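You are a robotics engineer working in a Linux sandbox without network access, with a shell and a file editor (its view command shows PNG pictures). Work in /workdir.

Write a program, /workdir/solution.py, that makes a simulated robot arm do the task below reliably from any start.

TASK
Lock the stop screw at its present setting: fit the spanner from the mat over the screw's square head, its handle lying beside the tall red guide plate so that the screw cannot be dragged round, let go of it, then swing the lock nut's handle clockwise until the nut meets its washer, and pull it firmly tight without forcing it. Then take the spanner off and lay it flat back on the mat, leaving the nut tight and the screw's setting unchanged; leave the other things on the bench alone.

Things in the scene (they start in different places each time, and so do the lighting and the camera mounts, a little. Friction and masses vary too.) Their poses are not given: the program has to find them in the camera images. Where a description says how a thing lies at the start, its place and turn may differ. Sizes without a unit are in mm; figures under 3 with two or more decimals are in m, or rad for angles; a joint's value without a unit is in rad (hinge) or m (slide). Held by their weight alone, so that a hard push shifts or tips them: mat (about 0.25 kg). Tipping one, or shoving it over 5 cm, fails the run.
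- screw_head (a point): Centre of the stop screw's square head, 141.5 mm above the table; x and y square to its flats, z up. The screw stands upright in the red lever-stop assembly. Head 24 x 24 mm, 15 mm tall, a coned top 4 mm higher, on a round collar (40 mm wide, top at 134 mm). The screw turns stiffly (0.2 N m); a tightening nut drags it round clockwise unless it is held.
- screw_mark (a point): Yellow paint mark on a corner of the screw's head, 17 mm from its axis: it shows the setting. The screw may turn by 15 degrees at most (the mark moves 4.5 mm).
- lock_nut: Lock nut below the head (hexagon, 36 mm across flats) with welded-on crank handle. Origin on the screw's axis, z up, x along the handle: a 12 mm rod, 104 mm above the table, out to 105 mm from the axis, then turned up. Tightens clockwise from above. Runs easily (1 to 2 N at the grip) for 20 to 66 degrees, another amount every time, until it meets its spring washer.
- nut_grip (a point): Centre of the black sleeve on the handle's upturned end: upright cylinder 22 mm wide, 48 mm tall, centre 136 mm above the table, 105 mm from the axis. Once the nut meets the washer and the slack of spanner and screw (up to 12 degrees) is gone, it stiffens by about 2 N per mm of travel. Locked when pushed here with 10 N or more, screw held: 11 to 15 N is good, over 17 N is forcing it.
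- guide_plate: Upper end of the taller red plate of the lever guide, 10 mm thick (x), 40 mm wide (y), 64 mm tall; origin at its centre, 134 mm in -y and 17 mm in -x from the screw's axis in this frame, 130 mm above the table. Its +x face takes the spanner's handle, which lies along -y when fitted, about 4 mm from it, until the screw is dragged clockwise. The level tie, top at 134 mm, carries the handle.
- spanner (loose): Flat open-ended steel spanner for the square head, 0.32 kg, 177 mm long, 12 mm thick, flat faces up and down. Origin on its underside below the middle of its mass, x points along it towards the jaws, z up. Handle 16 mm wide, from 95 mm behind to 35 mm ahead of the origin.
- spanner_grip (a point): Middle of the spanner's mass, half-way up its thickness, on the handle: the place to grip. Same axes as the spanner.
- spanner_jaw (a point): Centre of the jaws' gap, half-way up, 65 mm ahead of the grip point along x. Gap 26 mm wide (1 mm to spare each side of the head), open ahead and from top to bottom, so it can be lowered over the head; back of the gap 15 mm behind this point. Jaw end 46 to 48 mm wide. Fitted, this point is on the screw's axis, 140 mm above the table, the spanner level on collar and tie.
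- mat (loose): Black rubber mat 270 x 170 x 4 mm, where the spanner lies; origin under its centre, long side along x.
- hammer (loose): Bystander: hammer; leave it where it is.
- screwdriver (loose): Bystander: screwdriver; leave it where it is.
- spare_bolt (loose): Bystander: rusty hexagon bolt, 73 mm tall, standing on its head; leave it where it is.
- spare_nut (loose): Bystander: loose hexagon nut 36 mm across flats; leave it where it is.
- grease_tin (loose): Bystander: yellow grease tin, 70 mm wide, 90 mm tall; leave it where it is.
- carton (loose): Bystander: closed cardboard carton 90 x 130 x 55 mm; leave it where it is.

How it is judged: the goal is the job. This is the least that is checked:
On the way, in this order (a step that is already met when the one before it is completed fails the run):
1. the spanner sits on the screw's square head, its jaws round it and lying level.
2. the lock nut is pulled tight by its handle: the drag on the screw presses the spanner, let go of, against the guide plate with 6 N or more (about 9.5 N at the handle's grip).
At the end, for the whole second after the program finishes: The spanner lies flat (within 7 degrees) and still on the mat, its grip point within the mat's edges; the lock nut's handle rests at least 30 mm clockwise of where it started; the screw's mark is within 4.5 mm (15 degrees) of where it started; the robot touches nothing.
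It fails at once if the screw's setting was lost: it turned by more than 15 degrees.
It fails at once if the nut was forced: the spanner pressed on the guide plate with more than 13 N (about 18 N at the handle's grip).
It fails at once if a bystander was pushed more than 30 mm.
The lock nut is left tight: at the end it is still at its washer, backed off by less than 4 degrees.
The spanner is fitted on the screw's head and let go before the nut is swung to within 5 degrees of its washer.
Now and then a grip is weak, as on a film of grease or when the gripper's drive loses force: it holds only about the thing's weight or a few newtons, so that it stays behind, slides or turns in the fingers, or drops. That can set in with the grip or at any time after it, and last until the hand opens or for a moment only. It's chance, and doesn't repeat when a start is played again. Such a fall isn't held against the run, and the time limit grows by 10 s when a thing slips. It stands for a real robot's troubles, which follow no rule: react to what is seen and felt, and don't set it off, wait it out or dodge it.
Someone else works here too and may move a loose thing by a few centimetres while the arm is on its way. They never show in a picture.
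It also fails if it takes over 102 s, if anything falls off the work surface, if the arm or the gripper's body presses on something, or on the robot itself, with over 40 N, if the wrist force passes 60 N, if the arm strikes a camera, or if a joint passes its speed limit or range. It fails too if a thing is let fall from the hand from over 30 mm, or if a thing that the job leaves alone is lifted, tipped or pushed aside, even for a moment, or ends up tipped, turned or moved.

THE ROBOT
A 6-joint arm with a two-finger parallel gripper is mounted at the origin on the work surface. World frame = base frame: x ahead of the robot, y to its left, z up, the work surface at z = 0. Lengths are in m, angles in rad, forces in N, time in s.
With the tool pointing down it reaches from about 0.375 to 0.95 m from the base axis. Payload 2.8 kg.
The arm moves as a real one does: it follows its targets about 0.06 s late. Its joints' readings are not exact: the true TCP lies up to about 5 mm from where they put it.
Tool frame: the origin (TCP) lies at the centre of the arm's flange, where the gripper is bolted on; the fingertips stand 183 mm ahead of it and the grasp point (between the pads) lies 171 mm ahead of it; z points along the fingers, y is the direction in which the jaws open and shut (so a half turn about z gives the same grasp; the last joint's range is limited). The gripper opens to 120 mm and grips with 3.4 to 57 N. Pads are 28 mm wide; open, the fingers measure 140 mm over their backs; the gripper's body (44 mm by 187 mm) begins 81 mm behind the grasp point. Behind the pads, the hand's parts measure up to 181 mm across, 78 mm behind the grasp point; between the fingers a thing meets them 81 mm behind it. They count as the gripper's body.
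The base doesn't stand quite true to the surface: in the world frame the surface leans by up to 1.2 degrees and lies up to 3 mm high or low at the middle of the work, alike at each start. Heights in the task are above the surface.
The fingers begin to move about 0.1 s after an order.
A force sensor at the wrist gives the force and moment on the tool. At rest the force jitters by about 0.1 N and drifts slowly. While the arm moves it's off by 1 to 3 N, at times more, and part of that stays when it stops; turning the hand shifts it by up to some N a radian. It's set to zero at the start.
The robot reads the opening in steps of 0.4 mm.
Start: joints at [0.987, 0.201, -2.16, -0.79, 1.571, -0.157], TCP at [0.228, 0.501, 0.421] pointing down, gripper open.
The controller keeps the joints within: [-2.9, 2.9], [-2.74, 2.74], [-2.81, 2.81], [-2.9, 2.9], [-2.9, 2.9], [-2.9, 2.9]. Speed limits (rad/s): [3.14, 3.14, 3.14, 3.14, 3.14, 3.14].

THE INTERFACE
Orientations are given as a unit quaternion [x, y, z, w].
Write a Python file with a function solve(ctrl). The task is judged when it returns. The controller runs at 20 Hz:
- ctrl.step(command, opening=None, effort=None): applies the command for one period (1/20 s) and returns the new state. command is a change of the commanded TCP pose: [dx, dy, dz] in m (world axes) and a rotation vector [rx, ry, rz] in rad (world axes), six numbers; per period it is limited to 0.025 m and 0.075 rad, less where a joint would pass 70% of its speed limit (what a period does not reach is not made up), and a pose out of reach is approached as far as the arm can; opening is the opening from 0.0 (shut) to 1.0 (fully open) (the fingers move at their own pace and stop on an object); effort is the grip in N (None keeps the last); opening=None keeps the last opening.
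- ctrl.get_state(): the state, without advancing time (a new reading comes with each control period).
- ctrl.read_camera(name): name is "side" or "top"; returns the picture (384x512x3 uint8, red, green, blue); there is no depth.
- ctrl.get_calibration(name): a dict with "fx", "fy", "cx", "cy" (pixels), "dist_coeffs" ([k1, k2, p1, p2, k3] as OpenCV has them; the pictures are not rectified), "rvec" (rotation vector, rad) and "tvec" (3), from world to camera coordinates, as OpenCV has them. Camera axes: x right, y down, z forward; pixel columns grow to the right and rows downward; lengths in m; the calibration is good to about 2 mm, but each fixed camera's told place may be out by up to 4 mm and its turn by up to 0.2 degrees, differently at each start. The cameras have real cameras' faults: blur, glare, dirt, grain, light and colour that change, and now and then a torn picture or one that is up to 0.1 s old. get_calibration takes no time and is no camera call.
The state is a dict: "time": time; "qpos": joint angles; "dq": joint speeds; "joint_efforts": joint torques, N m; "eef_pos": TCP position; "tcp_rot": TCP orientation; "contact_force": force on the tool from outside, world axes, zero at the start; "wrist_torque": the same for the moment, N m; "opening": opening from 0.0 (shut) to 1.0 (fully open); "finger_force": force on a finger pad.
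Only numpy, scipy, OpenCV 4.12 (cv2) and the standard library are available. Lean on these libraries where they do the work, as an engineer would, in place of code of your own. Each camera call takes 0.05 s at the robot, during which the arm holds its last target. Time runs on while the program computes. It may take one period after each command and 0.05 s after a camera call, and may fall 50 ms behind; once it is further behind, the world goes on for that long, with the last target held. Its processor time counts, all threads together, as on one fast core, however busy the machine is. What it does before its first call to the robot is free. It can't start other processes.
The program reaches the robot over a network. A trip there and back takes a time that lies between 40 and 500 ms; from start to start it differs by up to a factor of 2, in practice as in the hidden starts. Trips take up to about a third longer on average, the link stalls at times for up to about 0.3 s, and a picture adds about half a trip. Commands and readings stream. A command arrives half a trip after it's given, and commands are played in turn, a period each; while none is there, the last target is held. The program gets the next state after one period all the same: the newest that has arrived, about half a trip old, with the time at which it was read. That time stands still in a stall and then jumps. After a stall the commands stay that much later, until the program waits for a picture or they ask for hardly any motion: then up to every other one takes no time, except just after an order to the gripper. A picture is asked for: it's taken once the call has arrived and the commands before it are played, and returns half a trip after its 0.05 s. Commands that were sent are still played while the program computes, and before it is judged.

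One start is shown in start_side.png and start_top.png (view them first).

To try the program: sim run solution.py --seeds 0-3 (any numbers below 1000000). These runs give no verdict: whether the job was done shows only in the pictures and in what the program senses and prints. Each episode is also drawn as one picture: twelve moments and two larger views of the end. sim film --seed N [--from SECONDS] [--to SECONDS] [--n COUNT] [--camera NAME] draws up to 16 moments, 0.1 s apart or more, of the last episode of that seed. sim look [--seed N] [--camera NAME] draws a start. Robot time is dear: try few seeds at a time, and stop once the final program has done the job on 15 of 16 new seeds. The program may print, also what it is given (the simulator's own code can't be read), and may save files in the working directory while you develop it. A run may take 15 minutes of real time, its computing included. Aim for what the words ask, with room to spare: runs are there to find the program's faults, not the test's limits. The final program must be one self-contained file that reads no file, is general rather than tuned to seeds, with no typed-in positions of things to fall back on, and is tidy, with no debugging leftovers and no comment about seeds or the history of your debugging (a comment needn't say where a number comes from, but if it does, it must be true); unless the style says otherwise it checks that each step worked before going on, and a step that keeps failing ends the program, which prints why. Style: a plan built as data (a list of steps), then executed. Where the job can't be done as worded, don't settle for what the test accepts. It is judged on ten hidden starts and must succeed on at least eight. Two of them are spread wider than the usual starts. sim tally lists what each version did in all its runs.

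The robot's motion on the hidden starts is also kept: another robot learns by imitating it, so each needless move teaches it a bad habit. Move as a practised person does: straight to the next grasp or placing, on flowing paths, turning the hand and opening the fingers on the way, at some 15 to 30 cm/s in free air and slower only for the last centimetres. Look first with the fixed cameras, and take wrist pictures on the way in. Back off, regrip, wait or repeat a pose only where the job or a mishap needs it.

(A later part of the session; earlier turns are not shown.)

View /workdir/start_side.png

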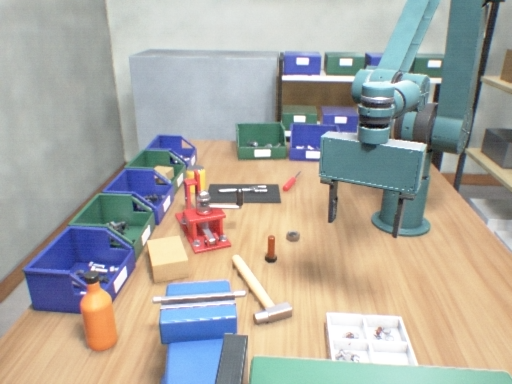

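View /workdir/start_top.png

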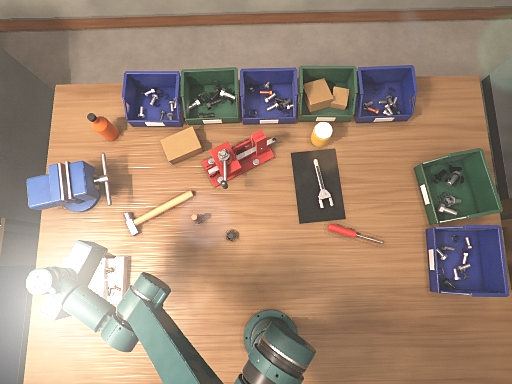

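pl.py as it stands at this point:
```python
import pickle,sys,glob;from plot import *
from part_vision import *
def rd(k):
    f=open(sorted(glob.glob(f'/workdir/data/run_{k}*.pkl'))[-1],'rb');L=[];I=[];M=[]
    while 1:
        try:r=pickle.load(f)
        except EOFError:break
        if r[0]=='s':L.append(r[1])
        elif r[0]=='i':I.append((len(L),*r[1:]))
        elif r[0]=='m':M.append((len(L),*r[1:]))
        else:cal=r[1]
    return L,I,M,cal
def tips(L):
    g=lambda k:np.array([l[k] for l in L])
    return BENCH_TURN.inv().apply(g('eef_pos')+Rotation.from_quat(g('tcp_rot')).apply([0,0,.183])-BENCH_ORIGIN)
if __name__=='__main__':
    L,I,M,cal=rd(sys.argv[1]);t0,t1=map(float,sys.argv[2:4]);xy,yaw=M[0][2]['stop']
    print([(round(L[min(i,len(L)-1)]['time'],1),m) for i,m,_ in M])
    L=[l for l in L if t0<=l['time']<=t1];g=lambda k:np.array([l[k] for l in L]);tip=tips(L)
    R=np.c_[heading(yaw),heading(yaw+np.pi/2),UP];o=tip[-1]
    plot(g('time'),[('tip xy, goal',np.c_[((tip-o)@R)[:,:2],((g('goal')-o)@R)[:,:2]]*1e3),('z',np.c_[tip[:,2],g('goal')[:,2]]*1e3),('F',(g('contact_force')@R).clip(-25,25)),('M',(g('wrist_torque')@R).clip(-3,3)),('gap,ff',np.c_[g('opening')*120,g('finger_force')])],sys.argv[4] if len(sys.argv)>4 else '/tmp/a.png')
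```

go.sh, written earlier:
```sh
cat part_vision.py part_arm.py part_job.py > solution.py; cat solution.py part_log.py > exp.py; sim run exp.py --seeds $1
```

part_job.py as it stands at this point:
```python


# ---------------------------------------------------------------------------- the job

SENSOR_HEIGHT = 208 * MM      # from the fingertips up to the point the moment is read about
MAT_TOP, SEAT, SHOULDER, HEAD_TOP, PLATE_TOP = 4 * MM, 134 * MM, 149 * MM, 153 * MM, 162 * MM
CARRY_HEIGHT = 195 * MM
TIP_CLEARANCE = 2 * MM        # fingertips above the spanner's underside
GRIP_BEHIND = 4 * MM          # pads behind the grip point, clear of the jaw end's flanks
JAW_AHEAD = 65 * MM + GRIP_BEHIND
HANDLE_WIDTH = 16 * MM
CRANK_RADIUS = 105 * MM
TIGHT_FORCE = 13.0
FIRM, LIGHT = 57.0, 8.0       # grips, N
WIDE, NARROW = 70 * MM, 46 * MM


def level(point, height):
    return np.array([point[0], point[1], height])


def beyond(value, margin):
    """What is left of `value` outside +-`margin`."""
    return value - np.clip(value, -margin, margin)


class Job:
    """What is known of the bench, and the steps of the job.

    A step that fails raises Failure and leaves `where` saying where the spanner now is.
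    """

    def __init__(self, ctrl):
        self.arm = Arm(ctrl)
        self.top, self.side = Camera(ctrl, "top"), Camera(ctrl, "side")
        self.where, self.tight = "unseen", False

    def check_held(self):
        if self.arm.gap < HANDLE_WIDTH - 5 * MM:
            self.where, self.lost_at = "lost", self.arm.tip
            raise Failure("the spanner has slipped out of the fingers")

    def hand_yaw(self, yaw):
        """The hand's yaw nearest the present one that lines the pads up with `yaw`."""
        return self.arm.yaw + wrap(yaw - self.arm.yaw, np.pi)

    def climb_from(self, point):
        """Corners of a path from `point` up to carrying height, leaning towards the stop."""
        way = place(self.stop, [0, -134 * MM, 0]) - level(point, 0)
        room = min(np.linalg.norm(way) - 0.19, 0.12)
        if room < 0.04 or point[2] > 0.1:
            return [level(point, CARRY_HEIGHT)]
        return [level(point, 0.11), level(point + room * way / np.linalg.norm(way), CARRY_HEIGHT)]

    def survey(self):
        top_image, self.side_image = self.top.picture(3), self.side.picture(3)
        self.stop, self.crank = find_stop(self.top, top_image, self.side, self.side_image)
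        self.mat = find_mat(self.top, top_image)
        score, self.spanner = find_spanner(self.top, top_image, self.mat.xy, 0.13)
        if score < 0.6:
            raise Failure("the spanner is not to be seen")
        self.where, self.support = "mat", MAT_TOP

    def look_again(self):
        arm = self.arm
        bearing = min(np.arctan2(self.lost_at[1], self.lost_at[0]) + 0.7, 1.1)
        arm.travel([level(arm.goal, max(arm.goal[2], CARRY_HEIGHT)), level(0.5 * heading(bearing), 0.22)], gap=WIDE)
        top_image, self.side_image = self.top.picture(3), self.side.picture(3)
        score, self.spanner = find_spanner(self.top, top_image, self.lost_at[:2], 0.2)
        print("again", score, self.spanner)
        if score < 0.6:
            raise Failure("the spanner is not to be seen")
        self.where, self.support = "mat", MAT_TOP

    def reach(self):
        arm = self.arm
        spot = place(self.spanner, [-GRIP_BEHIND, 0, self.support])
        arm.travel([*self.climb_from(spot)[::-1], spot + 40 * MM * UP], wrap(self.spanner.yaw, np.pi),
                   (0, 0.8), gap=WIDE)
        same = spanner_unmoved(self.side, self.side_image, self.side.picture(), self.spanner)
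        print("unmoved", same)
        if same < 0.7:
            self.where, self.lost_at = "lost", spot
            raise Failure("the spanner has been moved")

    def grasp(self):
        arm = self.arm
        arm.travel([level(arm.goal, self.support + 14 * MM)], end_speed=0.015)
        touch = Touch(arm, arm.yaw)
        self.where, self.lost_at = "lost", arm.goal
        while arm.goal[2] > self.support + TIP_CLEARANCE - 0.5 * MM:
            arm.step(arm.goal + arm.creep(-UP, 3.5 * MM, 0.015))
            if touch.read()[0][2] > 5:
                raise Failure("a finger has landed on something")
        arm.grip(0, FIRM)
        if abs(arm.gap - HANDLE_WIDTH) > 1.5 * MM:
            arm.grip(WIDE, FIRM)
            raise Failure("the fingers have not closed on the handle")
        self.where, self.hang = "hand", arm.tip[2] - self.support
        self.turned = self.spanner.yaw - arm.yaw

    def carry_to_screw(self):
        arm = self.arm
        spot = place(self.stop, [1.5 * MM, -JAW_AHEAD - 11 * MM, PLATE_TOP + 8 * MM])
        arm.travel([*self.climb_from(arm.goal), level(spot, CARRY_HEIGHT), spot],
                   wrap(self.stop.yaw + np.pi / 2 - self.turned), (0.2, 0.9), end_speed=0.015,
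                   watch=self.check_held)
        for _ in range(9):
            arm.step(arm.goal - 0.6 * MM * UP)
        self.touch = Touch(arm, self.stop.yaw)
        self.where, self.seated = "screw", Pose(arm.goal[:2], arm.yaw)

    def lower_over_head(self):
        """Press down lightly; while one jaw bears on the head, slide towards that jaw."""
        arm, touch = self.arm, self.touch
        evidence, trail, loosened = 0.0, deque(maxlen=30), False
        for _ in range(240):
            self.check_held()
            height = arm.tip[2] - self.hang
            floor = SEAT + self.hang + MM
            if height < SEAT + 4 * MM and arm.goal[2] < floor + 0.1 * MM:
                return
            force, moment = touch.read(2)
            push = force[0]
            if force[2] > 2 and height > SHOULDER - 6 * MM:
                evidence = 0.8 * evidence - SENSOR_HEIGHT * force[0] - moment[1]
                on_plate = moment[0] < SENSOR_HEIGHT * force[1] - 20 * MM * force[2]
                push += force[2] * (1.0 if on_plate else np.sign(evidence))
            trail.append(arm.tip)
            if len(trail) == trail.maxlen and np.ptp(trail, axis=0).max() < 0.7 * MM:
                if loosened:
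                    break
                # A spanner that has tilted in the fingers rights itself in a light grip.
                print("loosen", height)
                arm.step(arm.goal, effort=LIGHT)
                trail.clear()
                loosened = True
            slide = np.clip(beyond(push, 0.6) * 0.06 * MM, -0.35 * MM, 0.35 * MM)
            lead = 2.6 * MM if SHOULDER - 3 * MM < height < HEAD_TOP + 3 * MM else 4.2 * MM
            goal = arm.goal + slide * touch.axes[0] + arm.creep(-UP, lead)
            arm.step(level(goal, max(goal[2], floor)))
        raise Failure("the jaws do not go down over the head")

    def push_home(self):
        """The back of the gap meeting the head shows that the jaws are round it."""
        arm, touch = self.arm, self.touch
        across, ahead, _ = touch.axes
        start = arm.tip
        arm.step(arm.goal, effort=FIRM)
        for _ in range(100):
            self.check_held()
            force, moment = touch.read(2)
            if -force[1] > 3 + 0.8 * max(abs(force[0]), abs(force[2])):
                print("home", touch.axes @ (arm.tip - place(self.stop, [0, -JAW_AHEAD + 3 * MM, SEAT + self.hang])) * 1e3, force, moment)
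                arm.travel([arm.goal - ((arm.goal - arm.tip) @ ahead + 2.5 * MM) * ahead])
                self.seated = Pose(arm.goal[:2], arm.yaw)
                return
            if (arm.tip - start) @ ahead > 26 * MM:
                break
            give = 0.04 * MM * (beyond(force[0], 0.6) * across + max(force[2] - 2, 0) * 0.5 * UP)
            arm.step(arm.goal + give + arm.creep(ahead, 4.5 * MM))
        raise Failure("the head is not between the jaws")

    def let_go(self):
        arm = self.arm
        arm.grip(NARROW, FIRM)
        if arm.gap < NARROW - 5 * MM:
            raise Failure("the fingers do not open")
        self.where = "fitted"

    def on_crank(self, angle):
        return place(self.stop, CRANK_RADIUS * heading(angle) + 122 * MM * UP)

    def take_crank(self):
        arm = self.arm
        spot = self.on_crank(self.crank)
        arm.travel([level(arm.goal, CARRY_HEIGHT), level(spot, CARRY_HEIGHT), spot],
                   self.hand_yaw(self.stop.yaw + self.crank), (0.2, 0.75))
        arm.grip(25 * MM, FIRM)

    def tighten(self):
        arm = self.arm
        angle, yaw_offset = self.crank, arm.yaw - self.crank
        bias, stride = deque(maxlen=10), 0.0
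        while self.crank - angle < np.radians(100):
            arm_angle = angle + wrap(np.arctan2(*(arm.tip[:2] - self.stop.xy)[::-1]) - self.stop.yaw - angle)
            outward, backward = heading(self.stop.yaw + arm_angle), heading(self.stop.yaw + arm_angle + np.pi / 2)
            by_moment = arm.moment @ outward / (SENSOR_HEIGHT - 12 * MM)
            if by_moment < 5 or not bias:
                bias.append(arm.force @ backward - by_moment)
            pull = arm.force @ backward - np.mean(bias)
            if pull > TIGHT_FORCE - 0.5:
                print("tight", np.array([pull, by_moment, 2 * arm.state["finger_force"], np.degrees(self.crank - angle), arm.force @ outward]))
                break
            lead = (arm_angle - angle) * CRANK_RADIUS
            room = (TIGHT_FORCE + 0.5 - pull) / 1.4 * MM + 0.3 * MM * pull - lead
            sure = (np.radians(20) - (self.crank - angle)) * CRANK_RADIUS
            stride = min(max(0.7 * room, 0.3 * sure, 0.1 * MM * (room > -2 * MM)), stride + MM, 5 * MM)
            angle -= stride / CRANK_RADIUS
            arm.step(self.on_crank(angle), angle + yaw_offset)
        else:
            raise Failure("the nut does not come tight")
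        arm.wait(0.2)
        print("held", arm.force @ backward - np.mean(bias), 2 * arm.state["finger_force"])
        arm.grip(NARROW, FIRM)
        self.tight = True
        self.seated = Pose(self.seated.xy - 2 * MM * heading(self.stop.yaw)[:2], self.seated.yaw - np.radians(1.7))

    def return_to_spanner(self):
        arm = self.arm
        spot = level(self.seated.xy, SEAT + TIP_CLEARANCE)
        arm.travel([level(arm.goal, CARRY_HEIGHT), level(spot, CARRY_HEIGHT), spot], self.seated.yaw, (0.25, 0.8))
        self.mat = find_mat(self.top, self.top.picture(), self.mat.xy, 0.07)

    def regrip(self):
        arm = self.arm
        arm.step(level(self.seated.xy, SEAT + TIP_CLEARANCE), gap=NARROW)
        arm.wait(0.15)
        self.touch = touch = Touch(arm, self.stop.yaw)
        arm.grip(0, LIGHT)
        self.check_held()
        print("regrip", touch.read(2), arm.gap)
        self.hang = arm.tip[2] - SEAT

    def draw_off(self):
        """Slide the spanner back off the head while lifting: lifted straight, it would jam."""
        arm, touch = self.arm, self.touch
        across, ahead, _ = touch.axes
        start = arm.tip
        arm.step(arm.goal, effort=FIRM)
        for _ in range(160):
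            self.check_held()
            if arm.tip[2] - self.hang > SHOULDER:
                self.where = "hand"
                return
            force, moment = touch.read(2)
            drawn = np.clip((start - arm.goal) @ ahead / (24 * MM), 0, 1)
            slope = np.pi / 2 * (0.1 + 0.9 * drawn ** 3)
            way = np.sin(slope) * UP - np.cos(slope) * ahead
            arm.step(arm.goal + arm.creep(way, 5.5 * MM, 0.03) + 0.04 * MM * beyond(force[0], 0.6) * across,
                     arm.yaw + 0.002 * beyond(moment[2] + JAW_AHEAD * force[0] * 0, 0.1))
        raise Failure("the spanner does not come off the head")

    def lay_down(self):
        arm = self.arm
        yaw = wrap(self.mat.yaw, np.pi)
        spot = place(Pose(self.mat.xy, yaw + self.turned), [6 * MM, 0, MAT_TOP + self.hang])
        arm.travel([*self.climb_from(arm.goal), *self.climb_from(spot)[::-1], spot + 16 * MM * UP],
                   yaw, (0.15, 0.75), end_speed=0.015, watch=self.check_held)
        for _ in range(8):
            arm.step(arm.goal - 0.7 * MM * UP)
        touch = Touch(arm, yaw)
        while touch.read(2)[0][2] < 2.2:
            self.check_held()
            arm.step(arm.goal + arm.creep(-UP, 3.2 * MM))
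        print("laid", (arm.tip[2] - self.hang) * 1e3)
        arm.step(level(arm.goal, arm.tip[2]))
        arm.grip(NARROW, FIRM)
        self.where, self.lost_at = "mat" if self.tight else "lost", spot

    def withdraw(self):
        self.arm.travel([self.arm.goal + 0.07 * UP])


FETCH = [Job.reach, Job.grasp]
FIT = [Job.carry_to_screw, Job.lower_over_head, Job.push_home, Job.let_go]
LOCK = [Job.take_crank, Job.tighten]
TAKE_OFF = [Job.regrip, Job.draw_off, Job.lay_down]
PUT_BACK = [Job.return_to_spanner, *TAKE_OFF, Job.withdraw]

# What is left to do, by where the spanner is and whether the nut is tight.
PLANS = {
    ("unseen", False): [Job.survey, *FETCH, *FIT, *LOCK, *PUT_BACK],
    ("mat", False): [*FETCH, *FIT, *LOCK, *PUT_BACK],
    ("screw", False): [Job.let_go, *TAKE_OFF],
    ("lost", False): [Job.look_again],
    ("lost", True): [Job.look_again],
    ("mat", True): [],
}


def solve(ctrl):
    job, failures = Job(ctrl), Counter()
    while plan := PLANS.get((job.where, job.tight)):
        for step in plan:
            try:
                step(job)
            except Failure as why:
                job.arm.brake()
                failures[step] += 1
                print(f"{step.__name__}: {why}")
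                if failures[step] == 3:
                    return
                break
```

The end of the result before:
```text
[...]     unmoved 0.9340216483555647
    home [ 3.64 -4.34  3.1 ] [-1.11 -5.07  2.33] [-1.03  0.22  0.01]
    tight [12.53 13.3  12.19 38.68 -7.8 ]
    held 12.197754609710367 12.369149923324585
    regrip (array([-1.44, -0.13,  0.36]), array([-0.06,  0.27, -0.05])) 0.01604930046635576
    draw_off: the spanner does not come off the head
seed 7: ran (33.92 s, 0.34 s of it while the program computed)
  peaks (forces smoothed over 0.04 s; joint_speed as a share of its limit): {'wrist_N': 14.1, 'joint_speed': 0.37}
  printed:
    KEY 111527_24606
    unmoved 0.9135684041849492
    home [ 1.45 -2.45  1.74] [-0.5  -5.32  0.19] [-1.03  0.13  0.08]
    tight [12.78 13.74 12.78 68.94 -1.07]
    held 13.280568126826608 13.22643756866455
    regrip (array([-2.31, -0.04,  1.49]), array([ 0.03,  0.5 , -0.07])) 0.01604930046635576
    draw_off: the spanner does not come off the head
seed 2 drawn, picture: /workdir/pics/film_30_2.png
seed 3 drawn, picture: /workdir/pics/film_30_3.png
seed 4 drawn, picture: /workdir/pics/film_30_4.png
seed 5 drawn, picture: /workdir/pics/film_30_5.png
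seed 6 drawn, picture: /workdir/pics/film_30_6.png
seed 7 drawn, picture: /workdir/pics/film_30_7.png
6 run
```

```bash
cd /workdir; python3 pl.py 167492_ 21.5 33 /tmp/a.png; python3 pl.py 81176_ 10.8 18 /tmp/b.png
```

View /tmp/a.png

View /tmp/b.png

```text
[(1.6, 'reach'), (5.4, 'grasp'), (7.6, 'carry_to_screw'), (10.5, 'lower_over_head'), (13.4, 'push_home'), (14.7, 'let_go'), (15.2, 'take_crank'), (17.4, 'tighten'), (21.0, 'return_to_spanner'), (22.7, 'regrip'), (23.4, 'draw_off')]
[(2.0, 'reach'), (6.1, 'grasp'), (8.5, 'carry_to_screw'), (12.0, 'lower_over_head'), (15.8, 'push_home'), (18.8, 'let_go'), (19.4, 'take_crank'), (21.7, 'tighten'), (25.4, 'return_to_spanner'), (27.3, 'regrip'), (28.0, 'draw_off')]
```

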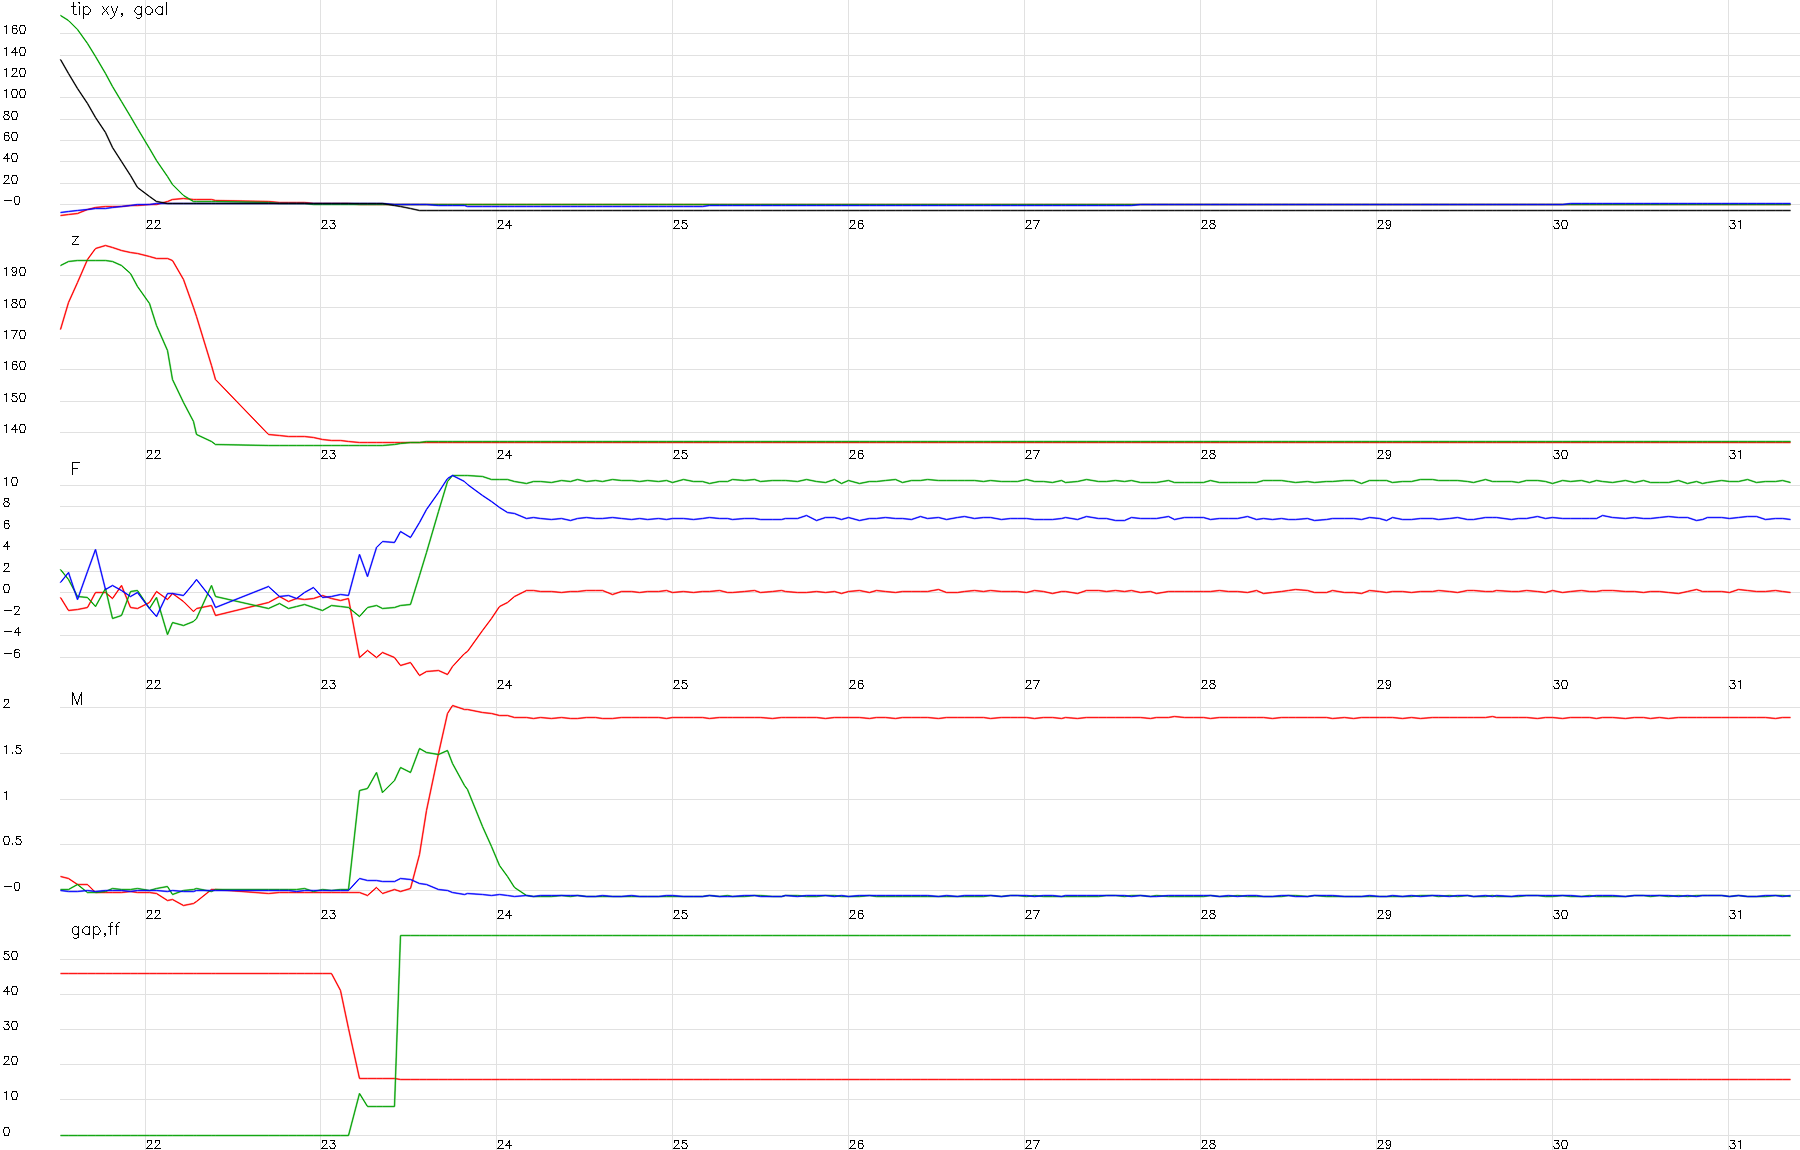

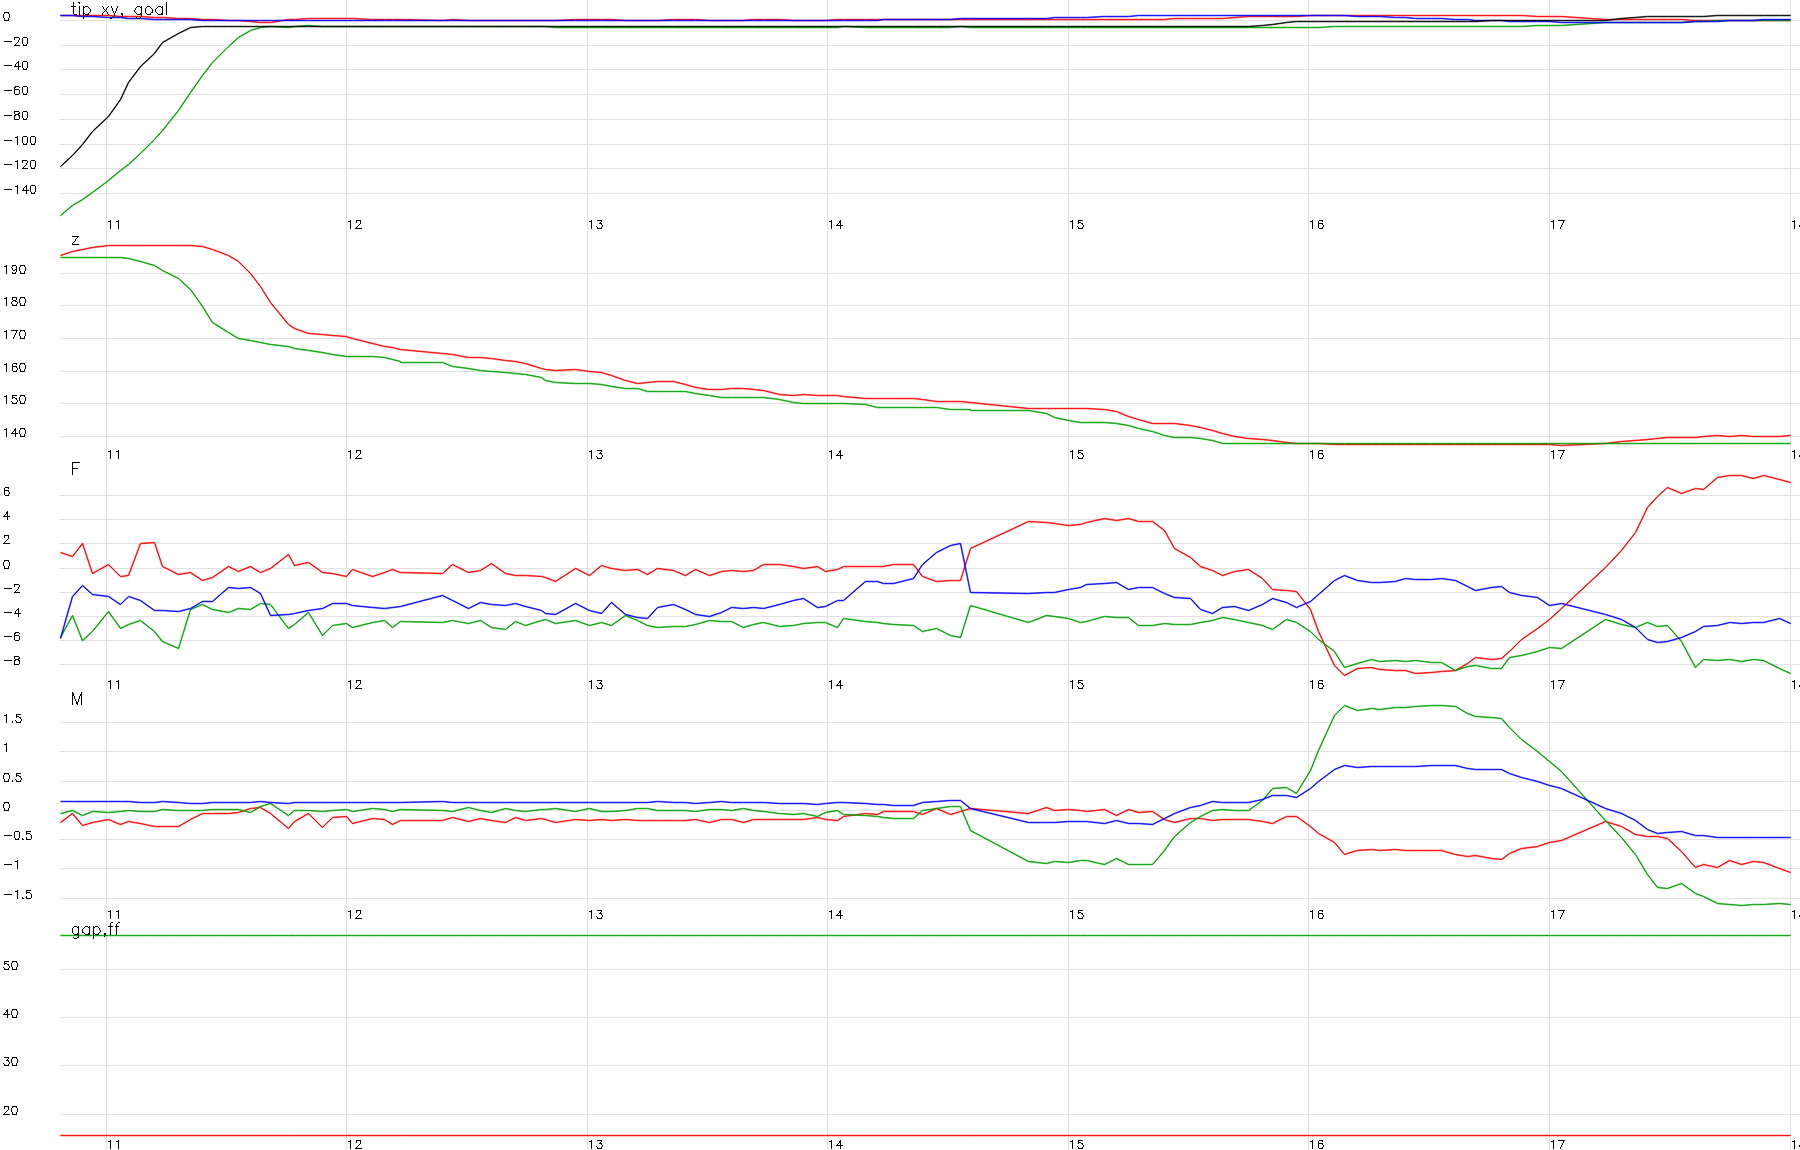

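```bash
cd /workdir; python3 - <<'E'
s=open('part_job.py').read()
a=s.index("            drawn = np.clip((start");b=s.index('        raise Failure("the spanner does not come off')
s=s[:a]+'''            drawn = (start - arm.tip) @ ahead / (20 * MM)
            back = arm.creep(-ahead, 10 * MM, 0.035) * ((start - arm.goal) @ ahead < 24 * MM)
            up = arm.creep(UP, (2 + 4 * np.clip(drawn, 0, 1)) * MM, 0.03)
            give = 0.04 * MM * beyond(force[0], 0.6) * across
            arm.step(arm.goal + back + up + give, arm.yaw + 0.002 * beyond(moment[2], 0.1))
'''+s[b:]
s=s.replace("arm.creep(ahead, 4.5 * MM)","arm.creep(ahead, 6 * MM)").replace("-JAW_AHEAD - 11 * MM","-JAW_AHEAD - 10 * MM")
a=s.index("        bias, stride = deque");b=s.index("            lead = (arm_angle")
s=s[:a]+'''        stride = 0.0
        while self.crank - angle < np.radians(100):
            arm_angle = angle + wrap(np.arctan2(*(arm.tip[:2] - self.stop.xy)[::-1]) - self.stop.yaw - angle)
            by_moment = arm.moment @ heading(self.stop.yaw + arm_angle) / SENSOR_HEIGHT
            pull = max(2 * arm.state["finger_force"], by_moment - 2)
            if pull > TIGHT_FORCE - 0.7:
                print("tight", np.array([pull, by_moment, np.degrees(self.crank - angle)]))
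                break
'''+s[b:]
s=s.replace('''print("held", arm.force @ backward - np.mean(bias), 2''','''print("held", 2''')
open('part_job.py','w').write(s)
E
bash go.sh 8-9
```

```text
seed 8: ran (36.3 s, 0.32 s of it while the program computed)
  peaks (forces smoothed over 0.04 s; joint_speed as a share of its limit): {'wrist_N': 19.33, 'joint_speed': 0.38}
  printed:
    KEY 203068_24673
    unmoved 0.9647073158318846
    home [ 1.27 -2.87  0.61] [ 0.81 -5.2   0.24] [-0.95 -0.29 -0.  ]
    tight [12.35 12.56 55.39]
    held 12.47309535741806
    regrip (array([ 1.98, -1.  , -1.96]), array([-0.31, -0.4 ,  0.15])) 0.01604930046635576
    draw_off: the spanner does not come off the head
seed 9: ran (33.39 s, 0.32 s of it while the program computed)
  peaks (forces smoothed over 0.04 s; joint_speed as a share of its limit): {'wrist_N': 16.67, 'joint_speed': 0.34}
  printed:
    KEY 183027_24673
    unmoved 0.9257563861663304
    home [-3.02  1.08  0.6 ] [ 0.9  -3.91  0.98] [-0.88 -0.2   0.02]
    tight [12.4  12.52 42.6 ]
    held 13.34023118019104
    regrip (array([-4.93,  0.32,  4.93]), array([0.12, 1.08, 0.07])) 0.01604930046635576
    laid 5.270238059737455
seed 8 drawn, picture: /workdir/pics/film_32_8.png
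seed 9 drawn, picture: /workdir/pics/film_32_9.png
2 run
```

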